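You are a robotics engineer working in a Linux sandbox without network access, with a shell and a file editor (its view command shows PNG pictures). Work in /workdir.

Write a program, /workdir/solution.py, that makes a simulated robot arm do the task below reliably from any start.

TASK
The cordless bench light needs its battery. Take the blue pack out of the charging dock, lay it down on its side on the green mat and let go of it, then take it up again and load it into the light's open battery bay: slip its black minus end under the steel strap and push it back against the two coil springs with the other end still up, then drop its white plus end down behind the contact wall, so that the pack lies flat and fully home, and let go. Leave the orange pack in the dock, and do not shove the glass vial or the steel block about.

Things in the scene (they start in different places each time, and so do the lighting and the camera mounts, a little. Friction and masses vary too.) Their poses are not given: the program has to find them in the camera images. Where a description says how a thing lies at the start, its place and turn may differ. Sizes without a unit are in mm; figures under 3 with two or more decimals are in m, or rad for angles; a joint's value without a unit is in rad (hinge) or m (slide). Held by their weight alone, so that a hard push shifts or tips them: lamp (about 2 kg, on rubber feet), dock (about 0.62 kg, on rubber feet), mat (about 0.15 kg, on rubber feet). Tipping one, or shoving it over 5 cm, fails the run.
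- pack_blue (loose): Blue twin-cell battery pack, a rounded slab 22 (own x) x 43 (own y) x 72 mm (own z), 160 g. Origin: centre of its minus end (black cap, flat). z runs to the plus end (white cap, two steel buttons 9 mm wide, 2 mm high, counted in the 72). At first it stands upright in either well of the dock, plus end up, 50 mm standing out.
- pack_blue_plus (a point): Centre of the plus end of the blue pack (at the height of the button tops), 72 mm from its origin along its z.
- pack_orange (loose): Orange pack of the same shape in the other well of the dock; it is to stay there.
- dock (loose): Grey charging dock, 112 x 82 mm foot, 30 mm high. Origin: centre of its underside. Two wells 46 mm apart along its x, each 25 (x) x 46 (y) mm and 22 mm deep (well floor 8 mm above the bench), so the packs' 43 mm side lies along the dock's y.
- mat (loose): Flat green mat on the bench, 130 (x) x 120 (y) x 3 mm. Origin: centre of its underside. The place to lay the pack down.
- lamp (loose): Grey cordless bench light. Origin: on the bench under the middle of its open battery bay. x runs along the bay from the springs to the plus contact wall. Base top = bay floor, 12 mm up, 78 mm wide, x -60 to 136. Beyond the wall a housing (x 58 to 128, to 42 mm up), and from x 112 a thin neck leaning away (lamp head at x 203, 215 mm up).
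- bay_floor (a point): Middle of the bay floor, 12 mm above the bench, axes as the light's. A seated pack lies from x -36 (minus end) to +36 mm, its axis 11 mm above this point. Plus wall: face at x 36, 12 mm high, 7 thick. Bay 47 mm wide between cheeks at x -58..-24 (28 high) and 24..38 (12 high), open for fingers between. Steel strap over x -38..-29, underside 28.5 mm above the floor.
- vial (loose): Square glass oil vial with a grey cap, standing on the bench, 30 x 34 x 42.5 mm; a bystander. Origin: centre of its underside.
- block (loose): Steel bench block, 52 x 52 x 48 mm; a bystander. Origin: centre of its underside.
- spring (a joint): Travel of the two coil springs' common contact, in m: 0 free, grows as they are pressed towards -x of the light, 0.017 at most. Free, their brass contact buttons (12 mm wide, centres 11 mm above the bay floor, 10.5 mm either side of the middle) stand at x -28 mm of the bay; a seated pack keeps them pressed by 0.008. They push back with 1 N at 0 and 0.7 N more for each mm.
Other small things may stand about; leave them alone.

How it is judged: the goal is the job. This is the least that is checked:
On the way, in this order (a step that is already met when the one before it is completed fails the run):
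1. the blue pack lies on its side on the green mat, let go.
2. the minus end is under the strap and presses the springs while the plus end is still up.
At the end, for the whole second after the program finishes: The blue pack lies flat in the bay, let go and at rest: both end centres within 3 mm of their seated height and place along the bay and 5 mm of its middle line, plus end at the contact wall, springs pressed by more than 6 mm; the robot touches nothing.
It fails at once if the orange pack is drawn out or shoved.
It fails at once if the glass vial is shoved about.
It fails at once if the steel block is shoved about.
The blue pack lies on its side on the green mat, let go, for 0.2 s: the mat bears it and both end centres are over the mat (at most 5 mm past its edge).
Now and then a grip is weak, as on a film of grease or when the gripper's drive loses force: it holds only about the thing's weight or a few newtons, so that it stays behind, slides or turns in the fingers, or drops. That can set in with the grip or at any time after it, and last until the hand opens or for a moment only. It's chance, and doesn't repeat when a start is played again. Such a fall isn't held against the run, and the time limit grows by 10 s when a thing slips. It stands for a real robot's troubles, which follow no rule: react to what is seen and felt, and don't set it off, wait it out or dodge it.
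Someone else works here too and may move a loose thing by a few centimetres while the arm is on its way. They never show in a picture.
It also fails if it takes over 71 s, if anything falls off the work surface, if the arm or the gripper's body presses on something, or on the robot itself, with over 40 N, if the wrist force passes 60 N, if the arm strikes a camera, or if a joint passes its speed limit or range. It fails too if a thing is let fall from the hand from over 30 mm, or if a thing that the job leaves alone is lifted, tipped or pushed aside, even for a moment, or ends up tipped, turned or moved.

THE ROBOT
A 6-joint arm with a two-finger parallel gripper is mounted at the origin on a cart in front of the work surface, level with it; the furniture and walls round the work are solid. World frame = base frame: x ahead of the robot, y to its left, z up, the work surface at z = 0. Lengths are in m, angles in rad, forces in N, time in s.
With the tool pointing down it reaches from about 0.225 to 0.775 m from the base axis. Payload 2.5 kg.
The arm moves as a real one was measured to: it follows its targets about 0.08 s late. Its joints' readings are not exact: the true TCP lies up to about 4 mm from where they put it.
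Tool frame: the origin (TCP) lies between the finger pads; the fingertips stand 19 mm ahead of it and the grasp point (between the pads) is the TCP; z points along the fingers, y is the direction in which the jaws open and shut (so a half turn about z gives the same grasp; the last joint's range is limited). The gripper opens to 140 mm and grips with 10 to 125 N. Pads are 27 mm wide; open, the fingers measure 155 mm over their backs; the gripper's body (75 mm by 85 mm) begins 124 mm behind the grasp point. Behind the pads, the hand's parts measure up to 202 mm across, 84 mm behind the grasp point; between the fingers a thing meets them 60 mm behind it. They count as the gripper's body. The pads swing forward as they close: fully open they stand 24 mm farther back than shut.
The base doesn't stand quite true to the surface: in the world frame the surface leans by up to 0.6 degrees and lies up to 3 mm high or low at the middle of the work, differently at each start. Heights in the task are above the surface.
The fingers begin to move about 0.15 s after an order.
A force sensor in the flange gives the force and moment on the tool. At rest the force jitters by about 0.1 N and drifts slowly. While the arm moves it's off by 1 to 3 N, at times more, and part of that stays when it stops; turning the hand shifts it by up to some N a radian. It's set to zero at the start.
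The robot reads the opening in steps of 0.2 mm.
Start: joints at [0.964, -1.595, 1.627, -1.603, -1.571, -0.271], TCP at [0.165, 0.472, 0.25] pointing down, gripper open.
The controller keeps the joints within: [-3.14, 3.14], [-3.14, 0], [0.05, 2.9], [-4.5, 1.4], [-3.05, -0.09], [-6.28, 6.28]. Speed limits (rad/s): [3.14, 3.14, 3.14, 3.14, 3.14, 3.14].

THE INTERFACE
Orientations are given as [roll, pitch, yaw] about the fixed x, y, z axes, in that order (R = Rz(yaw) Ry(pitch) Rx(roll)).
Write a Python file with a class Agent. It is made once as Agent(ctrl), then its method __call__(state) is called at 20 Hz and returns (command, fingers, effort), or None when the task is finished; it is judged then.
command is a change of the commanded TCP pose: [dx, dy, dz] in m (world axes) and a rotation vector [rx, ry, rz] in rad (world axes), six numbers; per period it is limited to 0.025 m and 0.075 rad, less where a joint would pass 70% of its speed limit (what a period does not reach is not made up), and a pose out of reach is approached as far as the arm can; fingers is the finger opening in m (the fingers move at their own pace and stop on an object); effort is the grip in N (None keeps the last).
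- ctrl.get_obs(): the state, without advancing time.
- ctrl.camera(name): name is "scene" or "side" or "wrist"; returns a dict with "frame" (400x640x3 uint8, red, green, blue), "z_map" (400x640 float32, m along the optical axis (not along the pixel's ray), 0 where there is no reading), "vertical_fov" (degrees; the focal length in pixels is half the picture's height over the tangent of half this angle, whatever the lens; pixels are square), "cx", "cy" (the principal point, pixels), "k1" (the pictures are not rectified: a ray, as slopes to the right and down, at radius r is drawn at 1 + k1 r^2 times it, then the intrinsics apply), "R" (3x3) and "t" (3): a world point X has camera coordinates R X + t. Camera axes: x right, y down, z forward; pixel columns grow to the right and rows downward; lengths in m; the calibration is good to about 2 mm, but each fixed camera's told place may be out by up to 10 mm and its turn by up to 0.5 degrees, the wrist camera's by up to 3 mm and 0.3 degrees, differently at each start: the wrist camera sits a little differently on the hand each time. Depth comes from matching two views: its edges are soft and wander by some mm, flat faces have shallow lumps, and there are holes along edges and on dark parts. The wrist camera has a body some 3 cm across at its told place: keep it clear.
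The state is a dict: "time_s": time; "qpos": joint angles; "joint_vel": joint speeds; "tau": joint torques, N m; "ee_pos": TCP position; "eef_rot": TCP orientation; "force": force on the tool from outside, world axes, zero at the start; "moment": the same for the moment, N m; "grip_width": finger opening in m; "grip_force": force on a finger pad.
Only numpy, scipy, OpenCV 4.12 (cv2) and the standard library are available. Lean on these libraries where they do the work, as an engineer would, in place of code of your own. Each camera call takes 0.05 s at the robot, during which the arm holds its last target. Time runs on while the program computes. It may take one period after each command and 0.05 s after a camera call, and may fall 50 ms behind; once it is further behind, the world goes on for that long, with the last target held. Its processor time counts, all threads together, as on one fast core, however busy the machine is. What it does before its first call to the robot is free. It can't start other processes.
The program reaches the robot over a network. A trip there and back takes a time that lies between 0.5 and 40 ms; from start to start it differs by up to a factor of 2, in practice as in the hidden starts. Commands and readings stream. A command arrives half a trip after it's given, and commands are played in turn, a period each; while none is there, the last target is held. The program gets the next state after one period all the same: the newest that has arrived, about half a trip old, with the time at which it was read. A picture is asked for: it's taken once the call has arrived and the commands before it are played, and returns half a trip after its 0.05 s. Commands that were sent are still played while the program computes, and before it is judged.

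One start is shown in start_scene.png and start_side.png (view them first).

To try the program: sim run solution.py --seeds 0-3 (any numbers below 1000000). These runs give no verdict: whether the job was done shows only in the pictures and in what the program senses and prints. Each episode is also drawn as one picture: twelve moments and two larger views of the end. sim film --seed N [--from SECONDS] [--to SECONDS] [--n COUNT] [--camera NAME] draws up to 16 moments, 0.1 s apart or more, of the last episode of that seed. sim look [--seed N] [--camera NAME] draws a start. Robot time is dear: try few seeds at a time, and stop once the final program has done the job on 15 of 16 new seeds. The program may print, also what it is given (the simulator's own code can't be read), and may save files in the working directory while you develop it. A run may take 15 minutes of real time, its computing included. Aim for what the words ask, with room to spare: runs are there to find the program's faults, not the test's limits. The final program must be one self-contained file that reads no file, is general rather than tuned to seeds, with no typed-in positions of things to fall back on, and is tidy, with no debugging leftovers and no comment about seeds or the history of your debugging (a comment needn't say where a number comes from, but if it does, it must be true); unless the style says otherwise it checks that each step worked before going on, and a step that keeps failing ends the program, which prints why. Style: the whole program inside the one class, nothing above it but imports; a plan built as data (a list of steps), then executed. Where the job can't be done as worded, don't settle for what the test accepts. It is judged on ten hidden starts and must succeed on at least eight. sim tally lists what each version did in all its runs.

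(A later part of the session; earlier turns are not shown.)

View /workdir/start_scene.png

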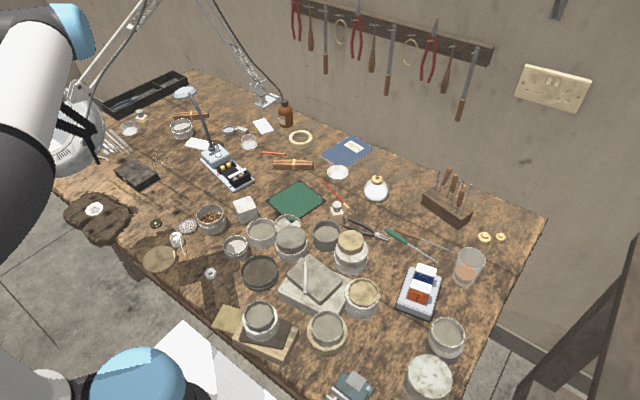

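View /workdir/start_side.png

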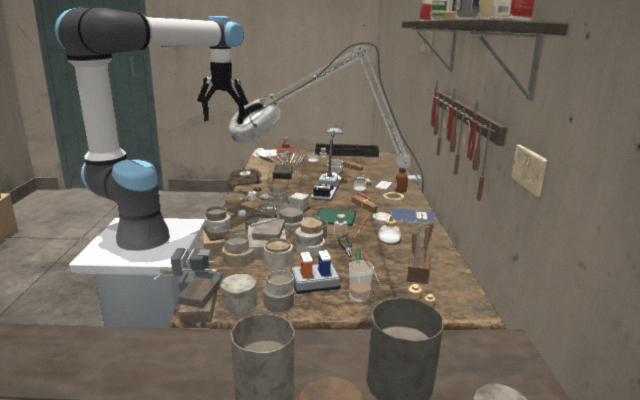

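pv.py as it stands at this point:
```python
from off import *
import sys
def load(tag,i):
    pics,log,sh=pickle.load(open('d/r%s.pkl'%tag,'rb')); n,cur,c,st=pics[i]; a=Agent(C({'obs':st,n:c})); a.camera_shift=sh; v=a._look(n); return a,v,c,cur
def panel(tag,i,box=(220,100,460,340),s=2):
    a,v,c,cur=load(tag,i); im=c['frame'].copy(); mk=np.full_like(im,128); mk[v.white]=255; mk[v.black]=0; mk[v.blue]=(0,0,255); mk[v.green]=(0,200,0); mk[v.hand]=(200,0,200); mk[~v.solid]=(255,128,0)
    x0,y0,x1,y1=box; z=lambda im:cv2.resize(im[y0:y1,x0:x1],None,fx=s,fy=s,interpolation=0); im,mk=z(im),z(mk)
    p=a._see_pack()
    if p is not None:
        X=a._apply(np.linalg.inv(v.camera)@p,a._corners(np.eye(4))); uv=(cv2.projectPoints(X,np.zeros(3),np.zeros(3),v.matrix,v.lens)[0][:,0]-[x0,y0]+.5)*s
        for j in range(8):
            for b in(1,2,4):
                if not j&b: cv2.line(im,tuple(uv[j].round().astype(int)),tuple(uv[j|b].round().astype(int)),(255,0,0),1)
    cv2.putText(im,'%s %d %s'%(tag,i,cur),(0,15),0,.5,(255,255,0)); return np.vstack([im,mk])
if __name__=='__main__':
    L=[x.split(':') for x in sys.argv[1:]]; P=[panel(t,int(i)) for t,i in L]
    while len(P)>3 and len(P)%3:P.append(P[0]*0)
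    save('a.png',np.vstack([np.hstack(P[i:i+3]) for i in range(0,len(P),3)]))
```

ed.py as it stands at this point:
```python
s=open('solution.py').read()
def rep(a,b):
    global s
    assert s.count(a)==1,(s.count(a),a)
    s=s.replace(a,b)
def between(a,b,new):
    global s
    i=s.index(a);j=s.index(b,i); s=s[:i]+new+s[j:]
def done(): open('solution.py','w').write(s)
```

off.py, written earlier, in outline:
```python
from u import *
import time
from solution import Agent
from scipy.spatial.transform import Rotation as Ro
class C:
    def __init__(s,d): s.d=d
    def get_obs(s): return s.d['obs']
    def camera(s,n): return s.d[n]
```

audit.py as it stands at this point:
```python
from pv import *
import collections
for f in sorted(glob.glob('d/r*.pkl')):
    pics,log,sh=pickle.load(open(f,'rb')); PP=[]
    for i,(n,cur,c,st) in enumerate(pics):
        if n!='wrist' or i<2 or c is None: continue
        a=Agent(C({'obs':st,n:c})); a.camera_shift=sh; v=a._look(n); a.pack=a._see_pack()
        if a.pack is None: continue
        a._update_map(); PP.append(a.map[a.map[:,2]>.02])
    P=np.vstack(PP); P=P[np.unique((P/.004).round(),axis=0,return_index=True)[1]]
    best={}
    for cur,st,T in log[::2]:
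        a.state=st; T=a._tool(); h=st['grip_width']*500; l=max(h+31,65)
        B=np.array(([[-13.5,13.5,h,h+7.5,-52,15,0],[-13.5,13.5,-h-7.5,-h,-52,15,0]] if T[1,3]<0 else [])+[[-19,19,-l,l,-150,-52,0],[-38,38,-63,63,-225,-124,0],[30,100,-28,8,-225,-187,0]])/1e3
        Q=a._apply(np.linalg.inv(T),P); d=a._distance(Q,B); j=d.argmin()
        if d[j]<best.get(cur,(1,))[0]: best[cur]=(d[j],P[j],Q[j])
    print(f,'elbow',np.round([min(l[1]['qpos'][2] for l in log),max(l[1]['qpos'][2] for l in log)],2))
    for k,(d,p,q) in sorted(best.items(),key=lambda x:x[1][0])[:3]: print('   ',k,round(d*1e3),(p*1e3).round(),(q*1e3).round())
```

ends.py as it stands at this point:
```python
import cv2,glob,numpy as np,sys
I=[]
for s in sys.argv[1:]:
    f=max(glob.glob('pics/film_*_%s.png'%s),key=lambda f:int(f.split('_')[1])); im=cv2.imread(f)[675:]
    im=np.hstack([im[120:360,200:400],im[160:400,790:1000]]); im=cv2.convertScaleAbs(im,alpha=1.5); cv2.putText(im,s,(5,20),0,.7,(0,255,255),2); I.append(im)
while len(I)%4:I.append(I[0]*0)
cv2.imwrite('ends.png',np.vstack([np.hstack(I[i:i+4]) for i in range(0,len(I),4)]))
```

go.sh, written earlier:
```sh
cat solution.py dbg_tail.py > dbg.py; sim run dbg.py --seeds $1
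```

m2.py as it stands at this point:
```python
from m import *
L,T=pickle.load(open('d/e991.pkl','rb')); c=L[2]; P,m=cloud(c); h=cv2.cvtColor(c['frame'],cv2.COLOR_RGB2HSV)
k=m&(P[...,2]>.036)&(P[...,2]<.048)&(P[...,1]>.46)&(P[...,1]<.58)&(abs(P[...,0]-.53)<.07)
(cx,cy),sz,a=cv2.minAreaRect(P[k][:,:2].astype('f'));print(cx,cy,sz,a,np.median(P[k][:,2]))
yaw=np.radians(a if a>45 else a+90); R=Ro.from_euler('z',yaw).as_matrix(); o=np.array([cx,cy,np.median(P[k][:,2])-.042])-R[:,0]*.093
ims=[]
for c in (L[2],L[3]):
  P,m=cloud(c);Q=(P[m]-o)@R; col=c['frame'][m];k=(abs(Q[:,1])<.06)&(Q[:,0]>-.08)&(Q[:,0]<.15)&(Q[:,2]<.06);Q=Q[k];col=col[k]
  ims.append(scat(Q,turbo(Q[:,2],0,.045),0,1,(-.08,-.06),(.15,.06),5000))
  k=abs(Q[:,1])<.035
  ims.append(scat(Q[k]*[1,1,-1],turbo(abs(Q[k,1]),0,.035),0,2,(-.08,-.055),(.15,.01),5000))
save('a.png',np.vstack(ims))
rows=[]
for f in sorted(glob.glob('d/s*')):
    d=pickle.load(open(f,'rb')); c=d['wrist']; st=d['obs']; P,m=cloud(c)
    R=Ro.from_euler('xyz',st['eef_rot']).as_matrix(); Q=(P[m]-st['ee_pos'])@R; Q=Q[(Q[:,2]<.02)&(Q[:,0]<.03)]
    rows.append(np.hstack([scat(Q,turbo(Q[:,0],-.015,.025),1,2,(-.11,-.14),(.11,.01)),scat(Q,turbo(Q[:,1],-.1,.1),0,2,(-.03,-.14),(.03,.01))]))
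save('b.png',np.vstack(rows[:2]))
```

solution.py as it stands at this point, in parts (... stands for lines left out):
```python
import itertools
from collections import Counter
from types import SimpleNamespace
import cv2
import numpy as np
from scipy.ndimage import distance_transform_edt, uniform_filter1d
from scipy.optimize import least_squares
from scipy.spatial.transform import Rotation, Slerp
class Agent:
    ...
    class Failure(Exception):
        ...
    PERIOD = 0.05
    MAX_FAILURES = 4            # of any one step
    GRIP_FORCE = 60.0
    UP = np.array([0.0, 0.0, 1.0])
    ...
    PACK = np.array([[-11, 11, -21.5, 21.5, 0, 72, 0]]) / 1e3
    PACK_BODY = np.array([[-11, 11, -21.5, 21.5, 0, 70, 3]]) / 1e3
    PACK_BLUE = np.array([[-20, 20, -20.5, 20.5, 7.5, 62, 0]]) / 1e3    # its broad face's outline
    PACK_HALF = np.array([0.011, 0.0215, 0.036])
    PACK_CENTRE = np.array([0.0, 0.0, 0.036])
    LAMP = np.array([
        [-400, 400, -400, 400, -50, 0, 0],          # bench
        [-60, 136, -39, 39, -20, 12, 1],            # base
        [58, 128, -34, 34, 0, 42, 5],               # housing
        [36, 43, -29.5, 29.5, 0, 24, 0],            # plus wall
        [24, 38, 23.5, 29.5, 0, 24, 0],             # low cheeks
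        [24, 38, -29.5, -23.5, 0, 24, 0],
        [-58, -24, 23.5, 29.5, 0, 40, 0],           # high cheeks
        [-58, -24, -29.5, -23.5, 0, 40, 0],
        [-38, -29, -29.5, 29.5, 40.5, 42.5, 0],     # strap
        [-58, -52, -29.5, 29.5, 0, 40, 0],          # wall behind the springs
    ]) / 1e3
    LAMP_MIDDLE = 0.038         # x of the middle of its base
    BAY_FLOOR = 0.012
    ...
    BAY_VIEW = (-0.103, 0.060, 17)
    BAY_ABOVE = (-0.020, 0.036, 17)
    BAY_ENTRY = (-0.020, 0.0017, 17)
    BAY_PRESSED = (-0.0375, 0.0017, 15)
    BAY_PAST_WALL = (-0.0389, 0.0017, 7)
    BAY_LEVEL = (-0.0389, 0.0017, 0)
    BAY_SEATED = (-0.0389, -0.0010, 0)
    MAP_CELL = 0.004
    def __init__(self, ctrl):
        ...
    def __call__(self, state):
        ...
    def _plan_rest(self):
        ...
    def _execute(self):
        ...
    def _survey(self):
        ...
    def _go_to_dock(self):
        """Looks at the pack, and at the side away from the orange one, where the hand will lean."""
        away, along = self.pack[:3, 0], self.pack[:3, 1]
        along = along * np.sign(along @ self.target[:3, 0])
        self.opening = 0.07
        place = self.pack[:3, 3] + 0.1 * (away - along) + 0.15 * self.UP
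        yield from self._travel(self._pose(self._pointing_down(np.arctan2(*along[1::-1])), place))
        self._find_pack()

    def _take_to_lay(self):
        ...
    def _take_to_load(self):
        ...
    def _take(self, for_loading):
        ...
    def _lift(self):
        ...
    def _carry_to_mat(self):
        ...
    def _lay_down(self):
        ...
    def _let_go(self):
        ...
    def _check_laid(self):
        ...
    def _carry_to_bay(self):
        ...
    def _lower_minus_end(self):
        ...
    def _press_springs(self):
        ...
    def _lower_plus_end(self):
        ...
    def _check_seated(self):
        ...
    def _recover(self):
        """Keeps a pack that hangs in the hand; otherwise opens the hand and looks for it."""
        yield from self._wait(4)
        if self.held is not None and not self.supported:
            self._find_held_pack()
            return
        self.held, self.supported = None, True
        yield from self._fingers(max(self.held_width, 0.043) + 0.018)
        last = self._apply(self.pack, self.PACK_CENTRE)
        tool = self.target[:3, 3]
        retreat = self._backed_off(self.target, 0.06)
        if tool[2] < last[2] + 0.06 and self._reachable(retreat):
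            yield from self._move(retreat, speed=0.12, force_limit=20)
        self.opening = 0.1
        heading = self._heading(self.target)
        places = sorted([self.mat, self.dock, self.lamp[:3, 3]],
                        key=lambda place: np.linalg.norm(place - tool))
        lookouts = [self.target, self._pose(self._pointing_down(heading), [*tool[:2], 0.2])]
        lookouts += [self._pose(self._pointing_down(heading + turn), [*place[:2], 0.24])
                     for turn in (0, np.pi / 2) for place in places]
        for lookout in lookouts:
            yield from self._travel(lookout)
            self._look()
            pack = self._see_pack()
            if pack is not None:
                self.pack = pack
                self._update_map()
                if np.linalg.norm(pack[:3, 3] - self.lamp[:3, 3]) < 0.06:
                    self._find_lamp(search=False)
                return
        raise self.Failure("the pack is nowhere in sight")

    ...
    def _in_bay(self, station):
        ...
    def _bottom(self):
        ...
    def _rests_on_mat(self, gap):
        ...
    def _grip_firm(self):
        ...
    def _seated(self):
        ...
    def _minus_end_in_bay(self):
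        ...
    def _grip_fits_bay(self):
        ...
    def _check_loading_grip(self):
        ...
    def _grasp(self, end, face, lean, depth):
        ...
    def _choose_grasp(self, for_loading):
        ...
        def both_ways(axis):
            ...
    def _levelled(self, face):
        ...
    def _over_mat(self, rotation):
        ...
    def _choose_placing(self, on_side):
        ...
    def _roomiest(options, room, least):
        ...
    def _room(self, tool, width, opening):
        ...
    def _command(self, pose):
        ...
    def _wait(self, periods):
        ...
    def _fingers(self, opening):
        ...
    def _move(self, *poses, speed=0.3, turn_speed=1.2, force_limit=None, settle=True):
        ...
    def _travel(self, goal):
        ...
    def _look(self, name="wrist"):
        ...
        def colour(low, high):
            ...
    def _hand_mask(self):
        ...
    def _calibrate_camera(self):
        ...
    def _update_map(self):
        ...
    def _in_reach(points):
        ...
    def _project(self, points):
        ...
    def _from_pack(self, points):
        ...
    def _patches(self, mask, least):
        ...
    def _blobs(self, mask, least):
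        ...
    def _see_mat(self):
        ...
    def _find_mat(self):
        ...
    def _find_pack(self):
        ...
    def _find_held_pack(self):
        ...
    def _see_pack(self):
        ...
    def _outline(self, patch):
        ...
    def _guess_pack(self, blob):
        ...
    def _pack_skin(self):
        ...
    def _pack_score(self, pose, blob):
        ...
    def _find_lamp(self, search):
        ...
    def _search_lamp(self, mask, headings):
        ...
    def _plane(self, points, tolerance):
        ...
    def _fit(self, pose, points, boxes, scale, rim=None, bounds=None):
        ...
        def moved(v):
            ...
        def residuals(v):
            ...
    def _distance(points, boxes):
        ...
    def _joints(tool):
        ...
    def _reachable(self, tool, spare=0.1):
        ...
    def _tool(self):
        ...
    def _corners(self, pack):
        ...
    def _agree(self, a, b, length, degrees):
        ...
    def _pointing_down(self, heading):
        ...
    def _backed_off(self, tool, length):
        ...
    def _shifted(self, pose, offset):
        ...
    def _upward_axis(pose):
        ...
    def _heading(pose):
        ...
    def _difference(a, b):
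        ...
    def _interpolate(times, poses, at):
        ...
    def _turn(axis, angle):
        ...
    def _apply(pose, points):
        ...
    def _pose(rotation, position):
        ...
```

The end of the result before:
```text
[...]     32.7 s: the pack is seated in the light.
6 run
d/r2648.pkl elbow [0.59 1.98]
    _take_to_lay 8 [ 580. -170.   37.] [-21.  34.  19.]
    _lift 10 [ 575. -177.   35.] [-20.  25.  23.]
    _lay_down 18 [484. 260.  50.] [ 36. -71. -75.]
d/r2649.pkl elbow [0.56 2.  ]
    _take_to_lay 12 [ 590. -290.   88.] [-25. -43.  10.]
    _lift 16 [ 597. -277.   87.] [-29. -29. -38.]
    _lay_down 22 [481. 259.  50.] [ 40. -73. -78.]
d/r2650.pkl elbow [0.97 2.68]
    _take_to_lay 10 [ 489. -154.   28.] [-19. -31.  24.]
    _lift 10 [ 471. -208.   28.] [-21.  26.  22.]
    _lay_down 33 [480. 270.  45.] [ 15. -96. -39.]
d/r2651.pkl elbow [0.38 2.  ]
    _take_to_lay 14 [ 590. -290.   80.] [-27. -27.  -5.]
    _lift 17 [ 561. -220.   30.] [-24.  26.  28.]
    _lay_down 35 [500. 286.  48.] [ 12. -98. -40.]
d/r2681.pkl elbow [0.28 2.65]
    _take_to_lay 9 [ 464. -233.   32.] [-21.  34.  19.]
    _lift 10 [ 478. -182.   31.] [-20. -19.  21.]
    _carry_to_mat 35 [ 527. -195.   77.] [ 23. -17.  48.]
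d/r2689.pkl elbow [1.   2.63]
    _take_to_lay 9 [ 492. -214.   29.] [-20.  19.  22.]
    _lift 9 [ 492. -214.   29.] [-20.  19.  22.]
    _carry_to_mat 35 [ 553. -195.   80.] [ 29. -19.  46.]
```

```bash
cd /workdir; cat > o10.py <<'E'
from pv import *
for f in sorted(glob.glob('d/r*.pkl')):
    a,v,c,cur=load(f[3:-4],2); p=a._see_pack(); b=[x for x in a._blobs(v.blue,1) if np.linalg.norm(x.mean(0)-p[:3,3])<.08][0]
    print(f,len(b),round(a._pack_score(p,b),2),(v.camera[:3,3]-p[:3,3])@p[:3,:3])
E
python3 o10.py; grep -h "sc " d/r*.txt | awk '{print $NF}' | sort -n | head -8 | xargs; python3 - <<'E'
from ed import *
rep('''        places = sorted([self.mat, self.dock, self.lamp[:3, 3]],
                        key=lambda place: np.linalg.norm(place - tool))
''','''        places = [self.dock, (self.dock + self.mat) / 2, self.mat, (self.mat + self.lamp[:3, 3]) / 2]
        places.sort(key=lambda place: np.linalg.norm(place - tool))
'''.replace("[self.dock, (self.dock + self.mat) / 2, self.mat, (self.mat + self.lamp[:3, 3]) / 2]","[self.dock, (self.dock + self.mat) / 2,\n                  self.mat, (self.mat + self.lamp[:3, 3]) / 2]"))
rep("self.pack[:3, 3] + 0.1 * (away - along) + 0.15 * self.UP","self.pack[:3, 3] + 0.125 * away - 0.1 * along + 0.15 * self.UP")
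done()
E
sed -n 420,720p solution.py
```

```text
d/r2648.pkl 244 0.92 [ 0.0812 -0.0254  0.3525]
d/r2649.pkl 175 0.82 [ 0.08   -0.029   0.3477]
d/r2650.pkl 732 0.87 [0.1322 0.0229 0.355 ]
d/r2651.pkl 231 0.9 [ 0.0828 -0.0172  0.3579]
d/r2681.pkl 750 0.83 [0.1221 0.0215 0.3522]
d/r2689.pkl 666 0.82 [0.125  0.0063 0.3547]
0.70 0.74 0.76 0.76 0.76 0.76 0.76 0.77
        cos, sin = np.cos(np.radians(lean)), np.sin(np.radians(lean))
        z, x = -(cos * end + sin * face), sin * end - cos * face
        half = abs(face) @ self.PACK_HALF
        rise = max(0.005 + 0.0177 * sin + 0.0135 * abs(cos) - half, half - 0.012)
        point = self.PACK_CENTRE + end * (abs(end) @ self.PACK_HALF - depth) + face * rise
        return self._pose(np.column_stack([x, np.cross(z, x), z]), point)

    def _choose_grasp(self, for_loading):
        """The best grasp that has room: (tool pose in the pack's frame, width, opening) or None.

        A pack that is not flat is gripped at a slant, so that a quarter turn lays it down.
        Failing that, any grasp from above will do to bring it to the mat, where there is room.
        """
        def both_ways(axis):
            return sorted([axis, -axis], key=lambda a: -self.pack[:3, :3] @ a @ self.target[:3, 0])

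        x, y, z = np.eye(3)
        axis, up = self._upward_axis(self.pack)
        if axis == 0:
            usual = [(z, up, 90, depth) for depth in (0.032, 0.035, 0.029)]
        elif for_loading:
            raise self.Failure("the pack is not lying on its broad side")
        else:
            usual = [(up, -way, lean, depth) for way in both_ways(x) for lean in (42, 37, 47, 32)
                     for depth in ((0.019, 0.012) if axis == 2 else (0.010,))]
        others = [(end, up, lean, share * abs(end) @ self.PACK_HALF)
                  for share in (1, 0.55, 0.15) for lean in (90, 70, 110)
                  for level in (z, x, y) if level @ up == 0 for end in both_ways(level)]
        tiers = [(usual, 0.4)] if for_loading else [(usual, 0.8), (usual + others, 0.4)]
        for options, least in tiers:
            grips = [self._grasp(*option) for option in options]
            widths = [2 * abs(grip[:3, 1]) @ self.PACK_HALF for grip in grips]
            grasps = [(grip, width, width + gap) for gap in (0.020, 0.010)
                      for grip, width in zip(grips, widths)]
            best = self._roomiest(grasps, lambda g: self._room(self.pack @ g[0], *g[1:]), least)
            if best is not None:
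                return best
        return None

    def _levelled(self, face):
        """The tool's rotation after the least turn that makes a direction point up."""
        return Rotation.align_vectors([self.UP], [face])[0].as_matrix() @ self.target[:3, :3]

    def _over_mat(self, rotation):
        """The tool pose with this rotation at which the pack touches its spot on the mat."""
        corners = self._corners(self.held) @ rotation.T
        return self._pose(rotation, self.spot - [*corners.mean(0)[:2], corners[:, 2].min()])

    def _choose_placing(self, on_side):
        """The tool pose for setting the pack down, on its side or as it hangs."""
        pack = self.target @ self.held
        faces = sorted([*pack[:3, :3].T, *-pack[:3, :3].T], key=lambda face: -face[2])[:4]
        if on_side:
            faces.insert(0, pack[:3, 0])
        near = np.linalg.norm(self.target[:2, 3] - self.mat[:2]) < 0.1
        heading = self._heading(self.target if near else self.lamp)
        poses = []
        for face in faces:
            level = self._levelled(face)
            for turn in np.radians([0, 20, -20, 40, -40, 60, -60, 90, -90, 135, -135, 180]):
                spin = self._turn("z", heading + turn - self._heading(level))
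                poses.append(self._over_mat(spin @ level))
        tips = np.array(list(itertools.product([-0.0135, 0.0135], [-0.025, 0.025], [0.0177])))
        poses = [p for p in poses if self._apply(p, tips)[:, 2].min() > self.mat[2] + 0.001]
        best = self._roomiest(poses, lambda p: self._room(p, None, self.held_width + 0.018), 0.4)
        if best is None:
            raise self.Failure("there is no room for the hand over the mat")
        return best

    @staticmethod
    def _roomiest(options, room, least):
        """The first option with all its margins, else the best that keeps a `least` share."""
        best, most = None, least
        for option in options:
            share = room(option)
            if share >= 1:
                return option
            if share > most:
                best, most = option, share
        return best

    def _room(self, tool, width, opening):
        """The least clearance of hand and wrist at a pose, as a share of the wanted margin.

        If the gripped `width` is given the pads are checked too: against all that the latest
        picture shows, and against the taller things in the map, which the fingers may hide.
        """
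        nearby = (tool, self._shifted(tool, 0.05 * self.UP), self._backed_off(tool, 0.06))
        if tool[2, 2] > -0.5 or not all(self._reachable(pose, 0.22) for pose in nearby):
            return 0.0
        half = opening * 500
        links = max(half + 31, 65)
        body = np.array([[-19, 19, -links, links, -150, -52, 0],
                         [-38, 38, -63, 63, -225, -124, 0],
                         [30, 100, -28, 8, -225, -187, 0]]) / 1e3
        neck = np.linspace([0.112, 0, 0.042], [0.203, 0, 0.215], 12)
        head = neck[-1] + 0.035 * np.array(list(itertools.product([-1, 0, 1], [-1, 0, 1], [0])))
        points = np.vstack([self.map[np.linalg.norm(self.map - tool[:3, 3], axis=1) < 0.5],
                            self._apply(self.lamp, np.vstack([neck, head]))])
        inverse = np.linalg.inv(tool)
        shares = [self._distance(self._apply(inverse, points), body).min() / 0.015]
        shares += [(np.linalg.norm(points - joint, axis=1).min() - 0.08) / 0.04
                   for joint in self._joints(tool)[1]]
        if width is not None:
            pads = np.array([[-13.5, 13.5, width * 500, half + 9, -52, 17, 0]]) / 1e3
            tall = points[points[:, 2] > tool[2, 3]]
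            for things, margin in ((self.view.others, 0.0025), (tall, 0.01)):
                local = self._apply(inverse, things)
                local[:, 1] = abs(local[:, 1])
                shares.append(self._distance(local, pads).min(initial=1) / margin)
        return min(shares)

    # ---------------------------------------------------------------- motion

    def _command(self, pose):
        """Sends one period's command and watches for the pack leaving the fingers."""
        turn = Rotation.from_matrix(pose[:3, :3] @ self.target[:3, :3].T).as_rotvec()
        change = np.r_[pose[:3, 3] - self.target[:3, 3], turn]
        self.target = pose
        yield change, self.opening, self.GRIP_FORCE
        if self.held is not None and self.state["grip_width"] < min(self.held_width - 0.008, 0.035):
            self.held = None
            raise self.Failure("the pack has left the fingers")

    def _wait(self, periods):
        for _ in range(periods):
            yield from self._command(self.target)

    def _fingers(self, opening):
        """Moves the fingers and waits until they have arrived or stopped on something."""
        self.opening = opening
        widths = []
        while len(widths) < 40 and abs(self.state["grip_width"] - opening) > 0.001:
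            yield from self._wait(1)
            widths.append(self.state["grip_width"])
            if len(widths) > 7 and np.ptp(widths[-4:]) < 0.0003:
                break

    def _move(self, *poses, speed=0.3, turn_speed=1.2, force_limit=None, settle=True):
        """Moves smoothly through the poses; False if `force_limit` stopped it on the way."""
        if not all(self._reachable(pose) for pose in poses):
            raise self.Failure("the place is out of reach")
        poses = np.array([self.target, *poses])
        times = [0.0]
        for pair in zip(poses, poses[1:]):
            samples = self._interpolate([0, 1], np.array(pair), np.linspace(0, 1, 7))
            joints = np.unwrap([self._joints(pose)[0] for pose in samples], axis=0)
            length, angle = self._difference(*pair)
            times.append(times[-1] + max(length / speed, angle / turn_speed, 1e-3,
                                         6 * abs(np.diff(joints, axis=0)).max() / 1.7))
        count = int(np.ceil(times[-1] / self.PERIOD))
        window = 7 if speed > 0.1 and count > 3 else 3
        ticks = np.clip(np.arange(1 - window // 2, count + window // 2 + 1) / count, 0, 1)
        path = self._interpolate(times, poses, ticks * times[-1])
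        path = uniform_filter1d(path, window, axis=0, mode="nearest")
        path[:, :3, :3] = Rotation.from_matrix(path[:, :3, :3]).as_matrix()
        if settle:
            path = np.concatenate([path, [path[-1]] * 4])
        rest = self.state["force"]
        for pose in path:
            yield from self._command(pose)
            if np.linalg.norm(self.state["force"] - rest) > (force_limit or 35):
                yield from self._command(self._tool())
                yield from self._wait(3)
                if force_limit is None:
                    raise self.Failure("the hand ran into something")
                return False
        if settle and self._difference(self._tool(), self.target)[0] > 0.004:
            yield from self._wait(4)
            self.target = self._tool()
            if self._difference(self.target, poses[-1])[0] > 0.004:
                raise self.Failure("the arm did not get there")
        return True

    def _travel(self, goal):
        """Moves to a pose, over whatever stands on the way."""
        start = self.target
        a, b = start[:3, 3], goal[:3, 3]
        length, angle = self._difference(start, goal)
        if np.linalg.norm((b - a)[:2]) < 0.05 and angle < 0.6:
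            yield from self._move(goal, speed=0.15)
            return
        points = self.map[self.map[:, 2] < 0.15]
        line = (b - a)[:2]
        along = np.clip((points - a)[:, :2] @ line / max(line @ line, 1e-9), 0, 1)
        below = np.linalg.norm((points - a)[:, :2] - np.outer(along, line), axis=1) < 0.07
        top = points[below, 2].max(initial=0.04)
        if self.held is None:
            height = max(top, self._corners(self.pack)[:, 2].max()) + 0.04
        else:
            height = top + np.linalg.norm(self._corners(self.held), axis=1).max() + 0.015
        first, last = self._heading(start), self._heading(goal)
        via = []
        for share, pose in ((0.0, start), (0.5, None), (1.0, goal)):
            point = a + share * (b - a)
            upright = self._pose(self._pointing_down(first + share * (last - first)),
                                 [*point[:2], max(point[2], height)])
            if pose is not None:
                halfway = self._interpolate([0, 1], np.array([upright, pose]), [0.5])[0]
                upright[:3, :3] = halfway[:3, :3]
            via.append(upright)
        yield from self._move(*via, goal)

    # ------------------------------------------------------------ perception

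    def _look(self, name="wrist"):
        """Takes a picture and turns it into world points and colour masks."""
        shot = self.ctrl.camera(name)
        self.state = self.ctrl.get_obs()
        depth = shot["z_map"]
        focal = depth.shape[0] / 2 / np.tan(np.radians(shot["vertical_fov"]) / 2)
        matrix = np.array([[focal, 0, shot["cx"]], [0, focal, shot["cy"]], [0, 0, 1]])
        lens = np.array([shot["k1"], 0, 0, 0])
        if name not in self.rays:
            pixels = np.indices(depth.shape, dtype=np.float32)[::-1].reshape(2, -1).T
            slopes = cv2.undistortPoints(np.ascontiguousarray(pixels), matrix, lens)
            self.rays[name] = cv2.convertPointsToHomogeneous(slopes).reshape(*depth.shape, 3)
        tool = self._tool()
        camera = self._pose(shot["R"].T, -shot["R"].T @ shot["t"])
        if name == "wrist":
            camera = self._shifted(camera, tool[:3, :3] @ self.camera_shift)
        points = cv2.transform(self.rays[name] * depth[..., None], camera[:3])
        step = cv2.morphologyEx(depth, cv2.MORPH_GRADIENT, np.ones((3, 3), np.uint8))
        hsv = cv2.cvtColor(shot["frame"], cv2.COLOR_RGB2HSV)

        def colour(low, high):
            return cv2.inRange(hsv, low, high) > 0

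        # Glare washes colours out, so the limits are wide.
        bluish = cv2.subtract(shot["frame"][..., 2], shot["frame"][..., 0]) > 14
        self.view = SimpleNamespace(
            points=points, depth=depth, camera=camera, tool=tool, matrix=matrix, lens=lens,
            solid=(depth > 0) & (step < 0.03 * depth),
            saturation=hsv[..., 1], brightness=hsv[..., 2],
            blue=colour((102, 32, 40), (130, 255, 255)) & bluish,
            orange=colour((3, 80, 60), (12, 255, 255)),
            green=colour((50, 28, 25), (92, 255, 255)),
            white=colour((0, 0, 105), (180, 60, 255)),
            black=colour((0, 0, 0), (180, 255, 100)))
        self.view.hand = self._hand_mask() if name == "wrist" else np.zeros(depth.shape, bool)
        return self.view

    def _hand_mask(self):
        local = cv2.transform(self.view.points, np.linalg.inv(self.view.tool)[:3])
        x, y, z = abs(local[..., 0]), abs(local[..., 1]), local[..., 2]
        half = self.state["grip_width"] / 2
        pads = (x < 0.018) & (y > half - 0.003) & (y < half + 0.014) & (z < 0.024)
        return pads | ((x < 0.045) & (y < 0.11) & (z < -0.04))

    def _calibrate_camera(self):
        """Finds the wrist camera's mounting error from the wide-open fingers in its picture."""
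        self.camera_shift = np.zeros(3)
        view = self._look()
        x, y, z = self._apply(np.linalg.inv(view.tool), view.points[view.depth > 0]).T
        pad = abs(z + 0.038) < 0.02
        inner = pad & (abs(x) < 0.008) & (abs(abs(y) - 0.07) < 0.007)
        middle = (np.median(y[inner & (y > 0)]) + np.median(y[inner & (y < 0)])) / 2
        y = abs(y - middle)
        front = np.median(x[pad & (abs(x - 0.0135) < 0.007) & (abs(y - 0.073) < 0.002)]) - 0.0135
        knuckle = (abs(z + 0.0845) < 0.008) & (abs(x - front) < 0.006) & (abs(y - 0.084) < 0.002)
        self.camera_shift = -np.array([front, middle, np.median(z[knuckle]) + 0.0845])
        if not np.linalg.norm(self.camera_shift) < 0.008:
            raise self.Failure("the fingers are not where the wrist camera should see them")

    def _update_map(self):
        """Drops what the latest picture sees through, and adds what it shows but hand and pack."""
        view = self.view
        nearest = cv2.erode(np.where(view.depth > 0, view.depth, np.inf), np.ones((5, 5), np.uint8))
        seen, at, depth = self._project(self.map)
        gone = np.zeros(len(self.map), bool)
        gone[seen] = np.isfinite(nearest[at]) & (nearest[at] > depth[seen] + 0.005)
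        kept = self.map[~gone]
        points = view.points[::2, ::2][(view.solid & ~view.hand)[::2, ::2]]
        if self.pack is not None:
            kept, points = (p[self._from_pack(p) > 0.004] for p in (kept, points))
            centre = self._apply(self.pack, self.PACK_CENTRE)
            view.others = points[np.linalg.norm(points - centre, axis=1) < 0.11]
        points = np.vstack([kept, points[self._in_reach(points) & (points[:, 2] > 0.015)]])
        points = points[np.argsort(-points[:, 2])]
        cells = np.floor(points[:, :2] / self.MAP_CELL) @ [1000, 1]
        self.map = points[np.unique(cells, return_index=True)[1]]

    @staticmethod
    def _in_reach(points):
        """Which points are low over the ground in front of the robot."""
        x, y, z = np.moveaxis(points, -1, 0)
        return (x > 0.15) & (x < 0.9) & (abs(y) < 0.8) & (z > -0.025) & (z < 0.25)

    def _project(self, points):
        """Which points are in the latest picture, the pixels of those, and the depths of all."""
        view = self.view
        local = self._apply(np.linalg.inv(view.camera), points)
        slopes = local[:, :2] / np.maximum(local[:, 2:], 1e-3)
        spread = np.minimum((slopes**2).sum(1, keepdims=True), 2)
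        drawn = slopes * (1 + view.lens[0] * spread)
        pixels = np.rint(drawn * view.matrix[0, 0] + view.matrix[:2, 2])
        seen = ((pixels >= 0) & (pixels < view.depth.shape[::-1])).all(1)
        return seen, tuple(pixels[seen].astype(int).T[::-1]), local[:, 2]

    def _from_pack(self, points):
        return self._distance(self._apply(np.linalg.inv(self.pack), points), self.PACK)
```

```bash
cd /workdir; cat > o11.py <<'E'
from off import *
L,T=pickle.load(open('d/e991.pkl','rb')); P=[]
for c in (L[7],L[9],L[10]):
    a=Agent(C({'obs':c['st'],'wrist':c})); v=a._look(); P.append(v.points[v.solid&~v.hand&a._in_reach(v.points)])
P=np.vstack(P); P=P[(P[:,0]>.68)&(P[:,1]<-.05)&(P[:,1]>-.4)]
for z in (.06,.1,.12,.14,.16): Q=P[P[:,2]>z]; print(z,len(Q) and (Q.min(0),Q.max(0)))
E
python3 o11.py; sed -i 's/0.125 \* away - 0.1 \* along + 0.15 \* self.UP/0.115 * away - 0.1 * along + 0.17 * self.UP/' solution.py
cat > f_tail.py <<'E'

Dbg=Agent
class Agent(Dbg):
    def _room(s,t,w,o):
        return 0. if t[1,3]<-.1 and t[2,2]>-.99 else super()._room(t,w,o)
E
rm d/r*; cat solution.py dbg_tail.py f_tail.py > inj.py; sim run inj.py --seeds 27,16 | grep -v drawn; python3 o10.py; python3 audit.py; grep -E " _|room" d/r*.txt | cut -c1-100 | head -50
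```

```text
0.06 (array([ 0.75  , -0.2214,  0.0602], dtype=float32), array([ 0.809 , -0.1243,  0.142 ], dtype=float32))
0.1 (array([ 0.75 , -0.208,  0.1  ], dtype=float32), array([ 0.809 , -0.1243,  0.142 ], dtype=float32))
0.12 (array([ 0.7505, -0.208 ,  0.12  ], dtype=float32), array([ 0.8078, -0.1401,  0.142 ], dtype=float32))
0.14 (array([ 0.7848, -0.1431,  0.1406], dtype=float32), array([ 0.7859, -0.1423,  0.142 ], dtype=float32))
0.16 0
seed 27: ran (53.18 s, 2.61 s of it while the program computed)
  peaks (forces smoothed over 0.04 s; joint_speed as a share of its limit): {'wrist_N': 9.71, 'joint_speed': 0.46}; upsets: ['mat was moved 32 mm at 11.2 s']
  printed:
    tag 2812
    17.8 s: 'check it lies on the mat' failed: the pack is not lying on its broad side
    24.5 s: 'lift the pack' failed: the pack slipped in the fingers
    51.5 s: the pack is seated in the light.
seed 16: ran (48.1 s, 2.29 s of it while the program computed)
  peaks (forces smoothed over 0.04 s; joint_speed as a share of its limit): {'wrist_N': 7.75, 'joint_speed': 0.43}; upsets: ['lamp was moved 20 mm at 12.2 s']
  printed:
    tag 2813
    17.2 s: 'check it lies on the mat' failed: the pack is not lying on its broad side
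    46.4 s: the pack is seated in the light.
2 run
d/r2812.pkl 619 0.82 [0.1322 0.0053 0.377 ]
d/r2813.pkl 417 0.86 [ 0.1027 -0.0255  0.3692]
d/r2812.pkl elbow [1.47 2.14]
    _lay_down 17 [496. 254.  50.] [ 36. -30. -61.]
    _let_go 17 [496. 254.  50.] [ 36. -30. -53.]
    _take_to_lay 21 [ 476. -253.   31.] [-5. 29. 36.]
d/r2813.pkl elbow [0.94 1.93]
    _lift 19 [ 516. -252.   77.] [-33.  19.  11.]
    _take_to_lay 20 [ 516. -252.   77.] [-33.  19.  -5.]
    _carry_to_mat 25 [ 514. -252.   82.] [-35.  19.  29.]
d/r2812.txt:0.00 _survey
d/r2812.txt:0.27 _go_to_dock
d/r2812.txt:4.38 _take_to_lay
d/r2812.txt:4.38       room 2.12 [ 488.6 -225.6   65.7] [-1.792e+02  1.000e-01 -1.530e+01]
d/r2812.txt:6.27       room 2.13 [ 488.1 -226.2   66.4] [-1.799e+02  1.000e-01 -1.560e+01]
d/r2812.txt:8.89 _lift
d/r2812.txt:10.07 _carry_to_mat
d/r2812.txt:10.07       room 5.86 [588.8 200.7  61.2] [180.   -0.2 100. ]
d/r2812.txt:12.72       room 5.44 [563.3 195.4  65.2] [180.  -0. 100.]
d/r2812.txt:13.55       room 5.44 [563.3 195.1  65. ] [180.  -0. 100.]
d/r2812.txt:13.55 _lay_down
d/r2812.txt:16.23 _let_go
d/r2812.txt:17.64 _check_laid
d/r2812.txt:17.82 _recover
d/r2812.txt:18.58 _take_to_lay
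d/r2812.txt:18.58       room 2.52 [564.1 179.1  57.8] [178.6 -41.6 100.1]
d/r2812.txt:19.87       room 2.54 [563.5 181.6  56.9] [179.5 -42.4 100.3]
d/r2812.txt:22.50 _lift
d/r2812.txt:24.49 _recover
d/r2812.txt:26.58 _take_to_lay
d/r2812.txt:26.58       room 2.56 [563.  181.3  57. ] [179.1 -42.2 100.1]
d/r2812.txt:27.07       room 2.52 [563.  181.3  56.8] [179.3 -42.6 100.7]
d/r2812.txt:29.69 _lift
d/r2812.txt:30.94 _carry_to_mat
d/r2812.txt:30.94       room 0.63 [560.3 200.6  32.2] [180.   47.2 100.7]
d/r2812.txt:30.94       room 1.38 [554.8 198.7  32.2] [180.   47.2 120.7]
d/r2812.txt:32.92       room 1.17 [557.2 209.5  34.7] [180.   47.1 120.7]
d/r2812.txt:32.92 _lay_down
d/r2812.txt:35.56 _let_go
d/r2812.txt:36.86 _check_laid
d/r2812.txt:37.04 _take_to_load
d/r2812.txt:37.04       room 1.60 [563.6 199.2  29.7] [ 1.794e+02 -1.000e-01  1.205e+02]
d/r2812.txt:38.54       room 1.20 [562.3 199.   27.2] [ 1.794e+02 -1.000e-01  1.201e+02]
d/r2812.txt:41.17 _lift
d/r2812.txt:42.40 _carry_to_bay
d/r2812.txt:45.13 _lower_minus_end
d/r2812.txt:46.58 _press_springs
d/r2812.txt:48.12 _lower_plus_end
d/r2812.txt:50.07 _let_go
d/r2812.txt:51.37 _check_seated
d/r2813.txt:0.00 _survey
d/r2813.txt:0.25 _go_to_dock
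d/r2813.txt:4.57 _take_to_lay
d/r2813.txt:4.57       room 1.70 [ 549.9 -236.3   71.2] [-179.8    0.    -0.2]
d/r2813.txt:6.39       room 1.99 [ 549.7 -233.3   71.1] [178.6   0.6  -1.2]
d/r2813.txt:9.09 _lift
d/r2813.txt:10.41 _carry_to_mat
d/r2813.txt:10.41       room 4.88 [584.2 242.7  61.3] [180.   0.  90.]
d/r2813.txt:12.99       room 4.75 [577.1 232.5  64.8] [ 1.8e+02 -1.0e-01  9.0e+01]
d/r2813.txt:12.99 _lay_down
```

```bash
cd /workdir; md5sum solution.py; sim run solution.py --seeds 1000-1007 | grep -v drawn; python3 ends.py $(seq 1000 1007)
```

View /workdir/ends.png

```text
2a8903aca7513bc763218c5a1ed302f8  solution.py
seed 1000: ran (48.97 s, 1.72 s of it while the program computed)
  peaks (forces smoothed over 0.04 s; joint_speed as a share of its limit): {'wrist_N': 8.67, 'joint_speed': 0.45}; upsets: ['mat was moved 30 mm at 12.5 s']
  printed:
    19.1 s: 'check it lies on the mat' failed: the pack is not lying on its broad side
    47.6 s: the pack is seated in the light.
seed 1001: ran (34.43 s, 1.89 s of it while the program computed)
  peaks (forces smoothed over 0.04 s; joint_speed as a share of its limit): {'wrist_N': 9.76, 'joint_speed': 0.44}; upsets: ['mat was moved 31 mm at 12.1 s']
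  printed:
    33.0 s: the pack is seated in the light.
seed 1002: ran (33.21 s, 1.32 s of it while the program computed)
  peaks (forces smoothed over 0.04 s; joint_speed as a share of its limit): {'wrist_N': 8.32, 'joint_speed': 0.45}
  printed:
    31.8 s: the pack is seated in the light.
seed 1003: ran (34.15 s, 1.23 s of it while the program computed)
  peaks (forces smoothed over 0.04 s; joint_speed as a share of its limit): {'wrist_N': 9.3, 'joint_speed': 0.45}; upsets: ['mat was moved 34 mm at 11.6 s']
  printed:
    32.8 s: the pack is seated in the light.
seed 1004: ran (33.64 s, 1.25 s of it while the program computed)
  peaks (forces smoothed over 0.04 s; joint_speed as a share of its limit): {'wrist_N': 9.5, 'joint_speed': 0.44}; upsets: ['mat was moved 32 mm at 11.4 s']
  printed:
    32.2 s: the pack is seated in the light.
seed 1005: ran (35.26 s, 1.73 s of it while the program computed)
  peaks (forces smoothed over 0.04 s; joint_speed as a share of its limit): {'wrist_N': 10.23, 'joint_speed': 0.54}
  printed:
    33.7 s: the pack is seated in the light.
seed 1006: ran (35.54 s, 1.6 s of it while the program computed)
  peaks (forces smoothed over 0.04 s; joint_speed as a share of its limit): {'wrist_N': 8.42, 'joint_speed': 0.49}; upsets: ['mat was moved 27 mm at 12.5 s']
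  printed:
    34.1 s: the pack is seated in the light.
seed 1007: ran (34.1 s, 1.23 s of it while the program computed)
  peaks (forces smoothed over 0.04 s; joint_speed as a share of its limit): {'wrist_N': 8.49, 'joint_speed': 0.46}; upsets: ['mat was moved 19 mm at 12.0 s']
  printed:
    32.7 s: the pack is seated in the light.
8 run
```

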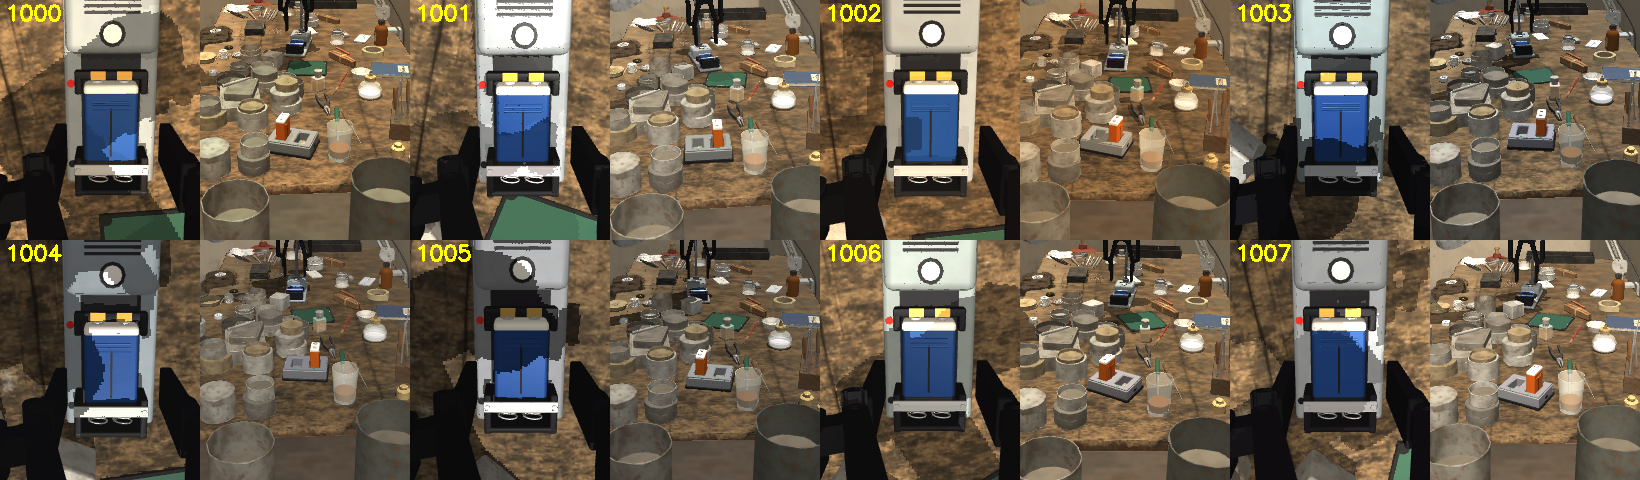

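```bash
cd /workdir; sim run solution.py --seeds 1008-1015 | grep -v drawn; python3 ends.py $(seq 1008 1015); sim film --seed 1000 --from 7 --to 33 --n 16 --camera side; cp $(ls -t pics/part_*_1000.png | head -1) a.png
```

View /workdir/ends.png

View /workdir/a.png

```text
seed 1008: ran (33.82 s, 1.36 s of it while the program computed)
  peaks (forces smoothed over 0.04 s; joint_speed as a share of its limit): {'wrist_N': 9.61, 'joint_speed': 0.44}; upsets: ['mat was moved 19 mm at 11.6 s']
  printed:
    32.4 s: the pack is seated in the light.
seed 1009: ran (35.02 s, 1.88 s of it while the program computed)
  peaks (forces smoothed over 0.04 s; joint_speed as a share of its limit): {'wrist_N': 8.21, 'joint_speed': 0.45}; upsets: ['mat was moved 32 mm at 12.2 s']
  printed:
    33.6 s: the pack is seated in the light.
seed 1010: ran (33.96 s, 1.37 s of it while the program computed)
  peaks (forces smoothed over 0.04 s; joint_speed as a share of its limit): {'wrist_N': 8.72, 'joint_speed': 0.49}
  printed:
    32.6 s: the pack is seated in the light.
seed 1011: ran (40.61 s, 2.0 s of it while the program computed)
  peaks (forces smoothed over 0.04 s; joint_speed as a share of its limit): {'wrist_N': 10.34, 'joint_speed': 0.45}; upsets: ['mat was moved 32 mm at 18.9 s']
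  printed:
    10.8 s: 'lift the pack' failed: the pack slipped in the fingers
    39.1 s: the pack is seated in the light.
seed 1012: ran (41.15 s, 1.58 s of it while the program computed)
  peaks (forces smoothed over 0.04 s; joint_speed as a share of its limit): {'wrist_N': 10.11, 'joint_speed': 0.51}
  printed:
    23.9 s: 'lift the pack again' failed: the pack slipped in the fingers
    39.8 s: the pack is seated in the light.
seed 1013: ran (35.39 s, 2.08 s of it while the program computed)
  peaks (forces smoothed over 0.04 s; joint_speed as a share of its limit): {'wrist_N': 8.66, 'joint_speed': 0.46}; upsets: ['mat was moved 30 mm at 12.6 s']
  printed:
    34.0 s: the pack is seated in the light.
seed 1014: ran (33.22 s, 1.07 s of it while the program computed)
  peaks (forces smoothed over 0.04 s; joint_speed as a share of its limit): {'wrist_N': 8.79, 'joint_speed': 0.51}
  printed:
    31.8 s: the pack is seated in the light.
seed 1015: ran (34.78 s, 1.88 s of it while the program computed)
  peaks (forces smoothed over 0.04 s; joint_speed as a share of its limit): {'wrist_N': 8.89, 'joint_speed': 0.46}; upsets: ['mat was moved 29 mm at 12.2 s']
  printed:
    33.4 s: the pack is seated in the light.
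8 run
picture: /workdir/pics/part_4_1000.png
```

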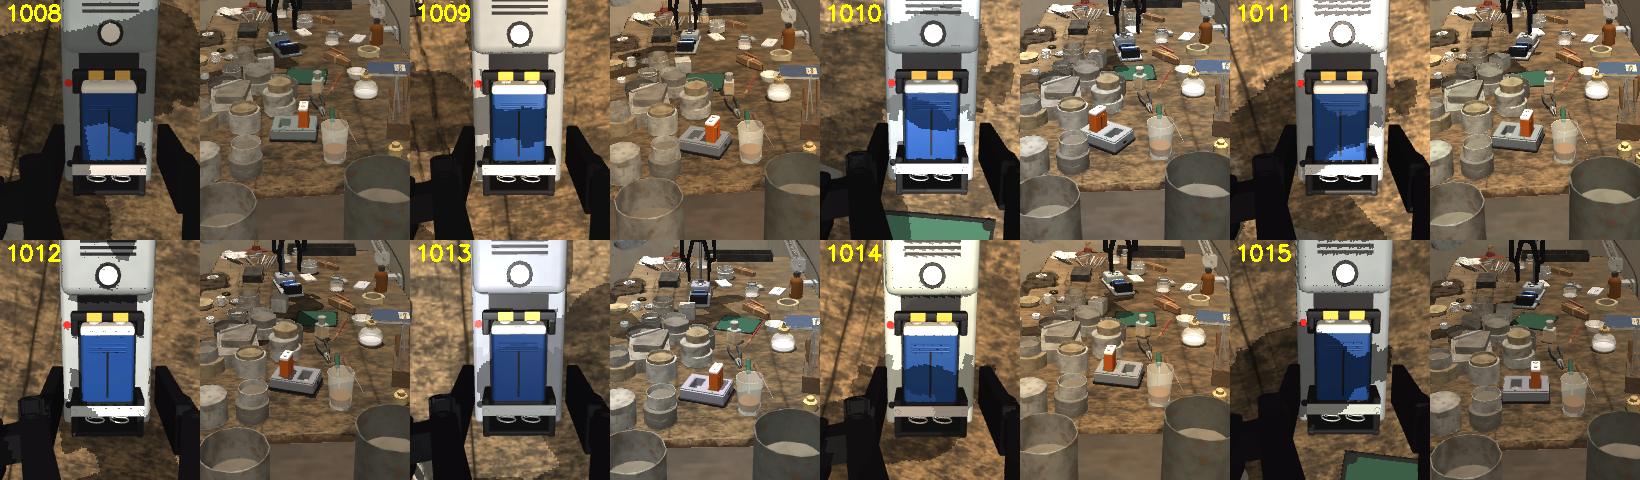

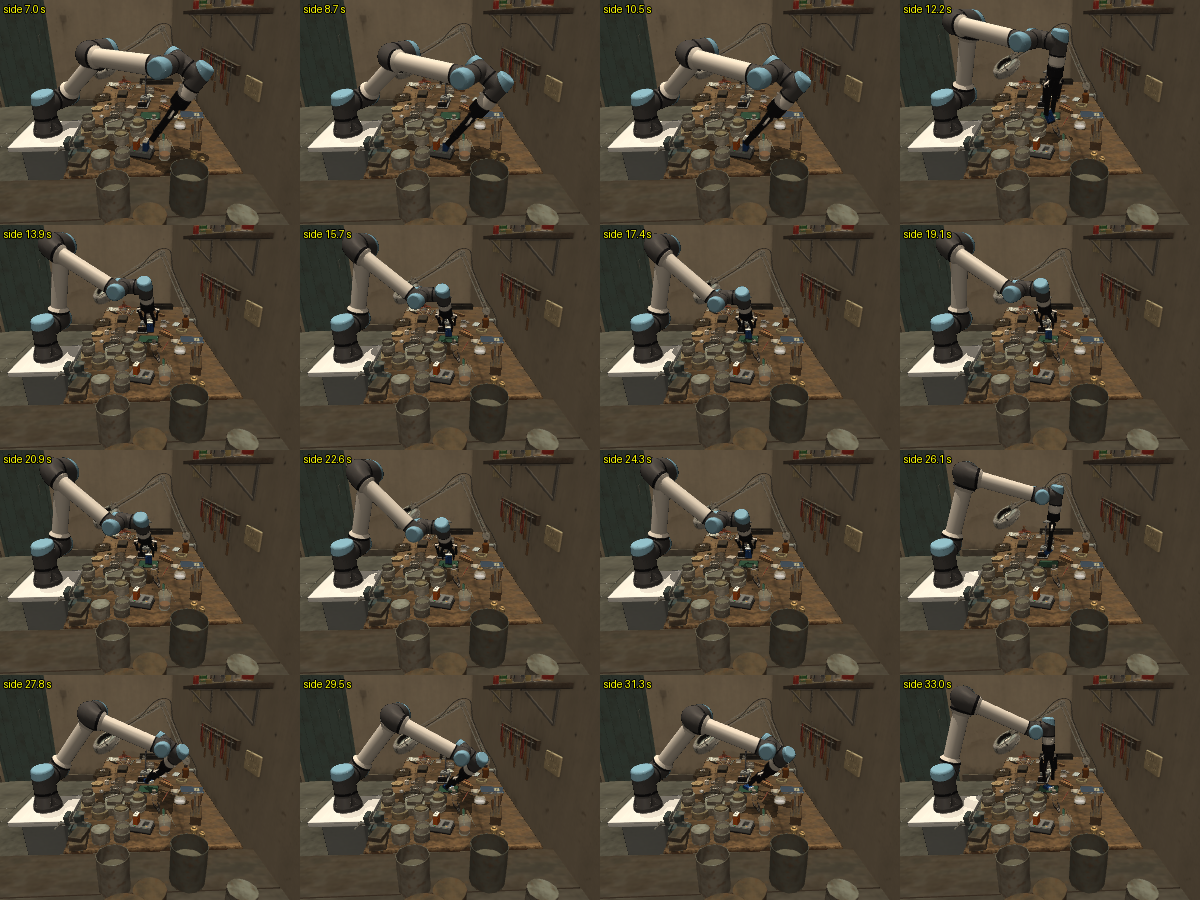

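```bash
cd /workdir; md5sum solution.py; sim tally | tail -n 8; grep -nE "open\(|pickle|seed|debug|^[a-zA-Z]" solution.py; mkdir -p dev; mv cap.py ex.py m*.py o*.py u.py pv.py fl.py ed.py audit.py ends.py dbg*.py inj* f_tail.py go.sh faults.txt a.png b.png ends.png dev/; rm -rf d __pycache__; ls
```

```text
2a8903aca7513bc763218c5a1ed302f8  solution.py
version 7, inj.py: 4 runs, on seeds 10-13; peak wrist force 19 N, highest fall 67 mm, largest shift of a thing to be left alone 0 mm
version 8, dbg.py: 2 runs, on seeds 10,13; peak wrist force 9 N, highest fall 0 mm, largest shift of a thing to be left alone 0 mm
version 9, inj.py: 4 runs, on seeds 10,13-15; peak wrist force 25 N, highest fall 32 mm, largest shift of a thing to be left alone 0 mm
version 10, inj.py: 4 runs, on seeds 14,16-18; peak wrist force 52 N, highest fall 53 mm, largest shift of a thing to be left alone 25 mm
version 11, inj.py: 4 runs, on seeds 14,16,19-20; peak wrist force 13 N, highest fall 530 mm, largest shift of a thing to be left alone 0 mm
version 12, dbg.py: 6 runs, on seeds 21-26; peak wrist force 11 N, highest fall 0 mm, largest shift of a thing to be left alone 0 mm
version 13, inj.py: 2 runs, on seeds 16,27; peak wrist force 10 N, highest fall 0 mm, largest shift of a thing to be left alone 0 mm
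version 14, solution.py as it stands: 16 runs, on seeds 1000-1015; peak wrist force 10 N, highest fall 1 mm, largest shift of a thing to be left alone 0 mm
1:import itertools
2:from collections import Counter
3:from types import SimpleNamespace
5:import cv2
6:import numpy as np
7:from scipy.ndimage import distance_transform_edt, uniform_filter1d
8:from scipy.optimize import least_squares
9:from scipy.spatial.transform import Rotation, Slerp
12:class Agent:
dev
pics
solution.py
start_scene.png
start_side.png
```

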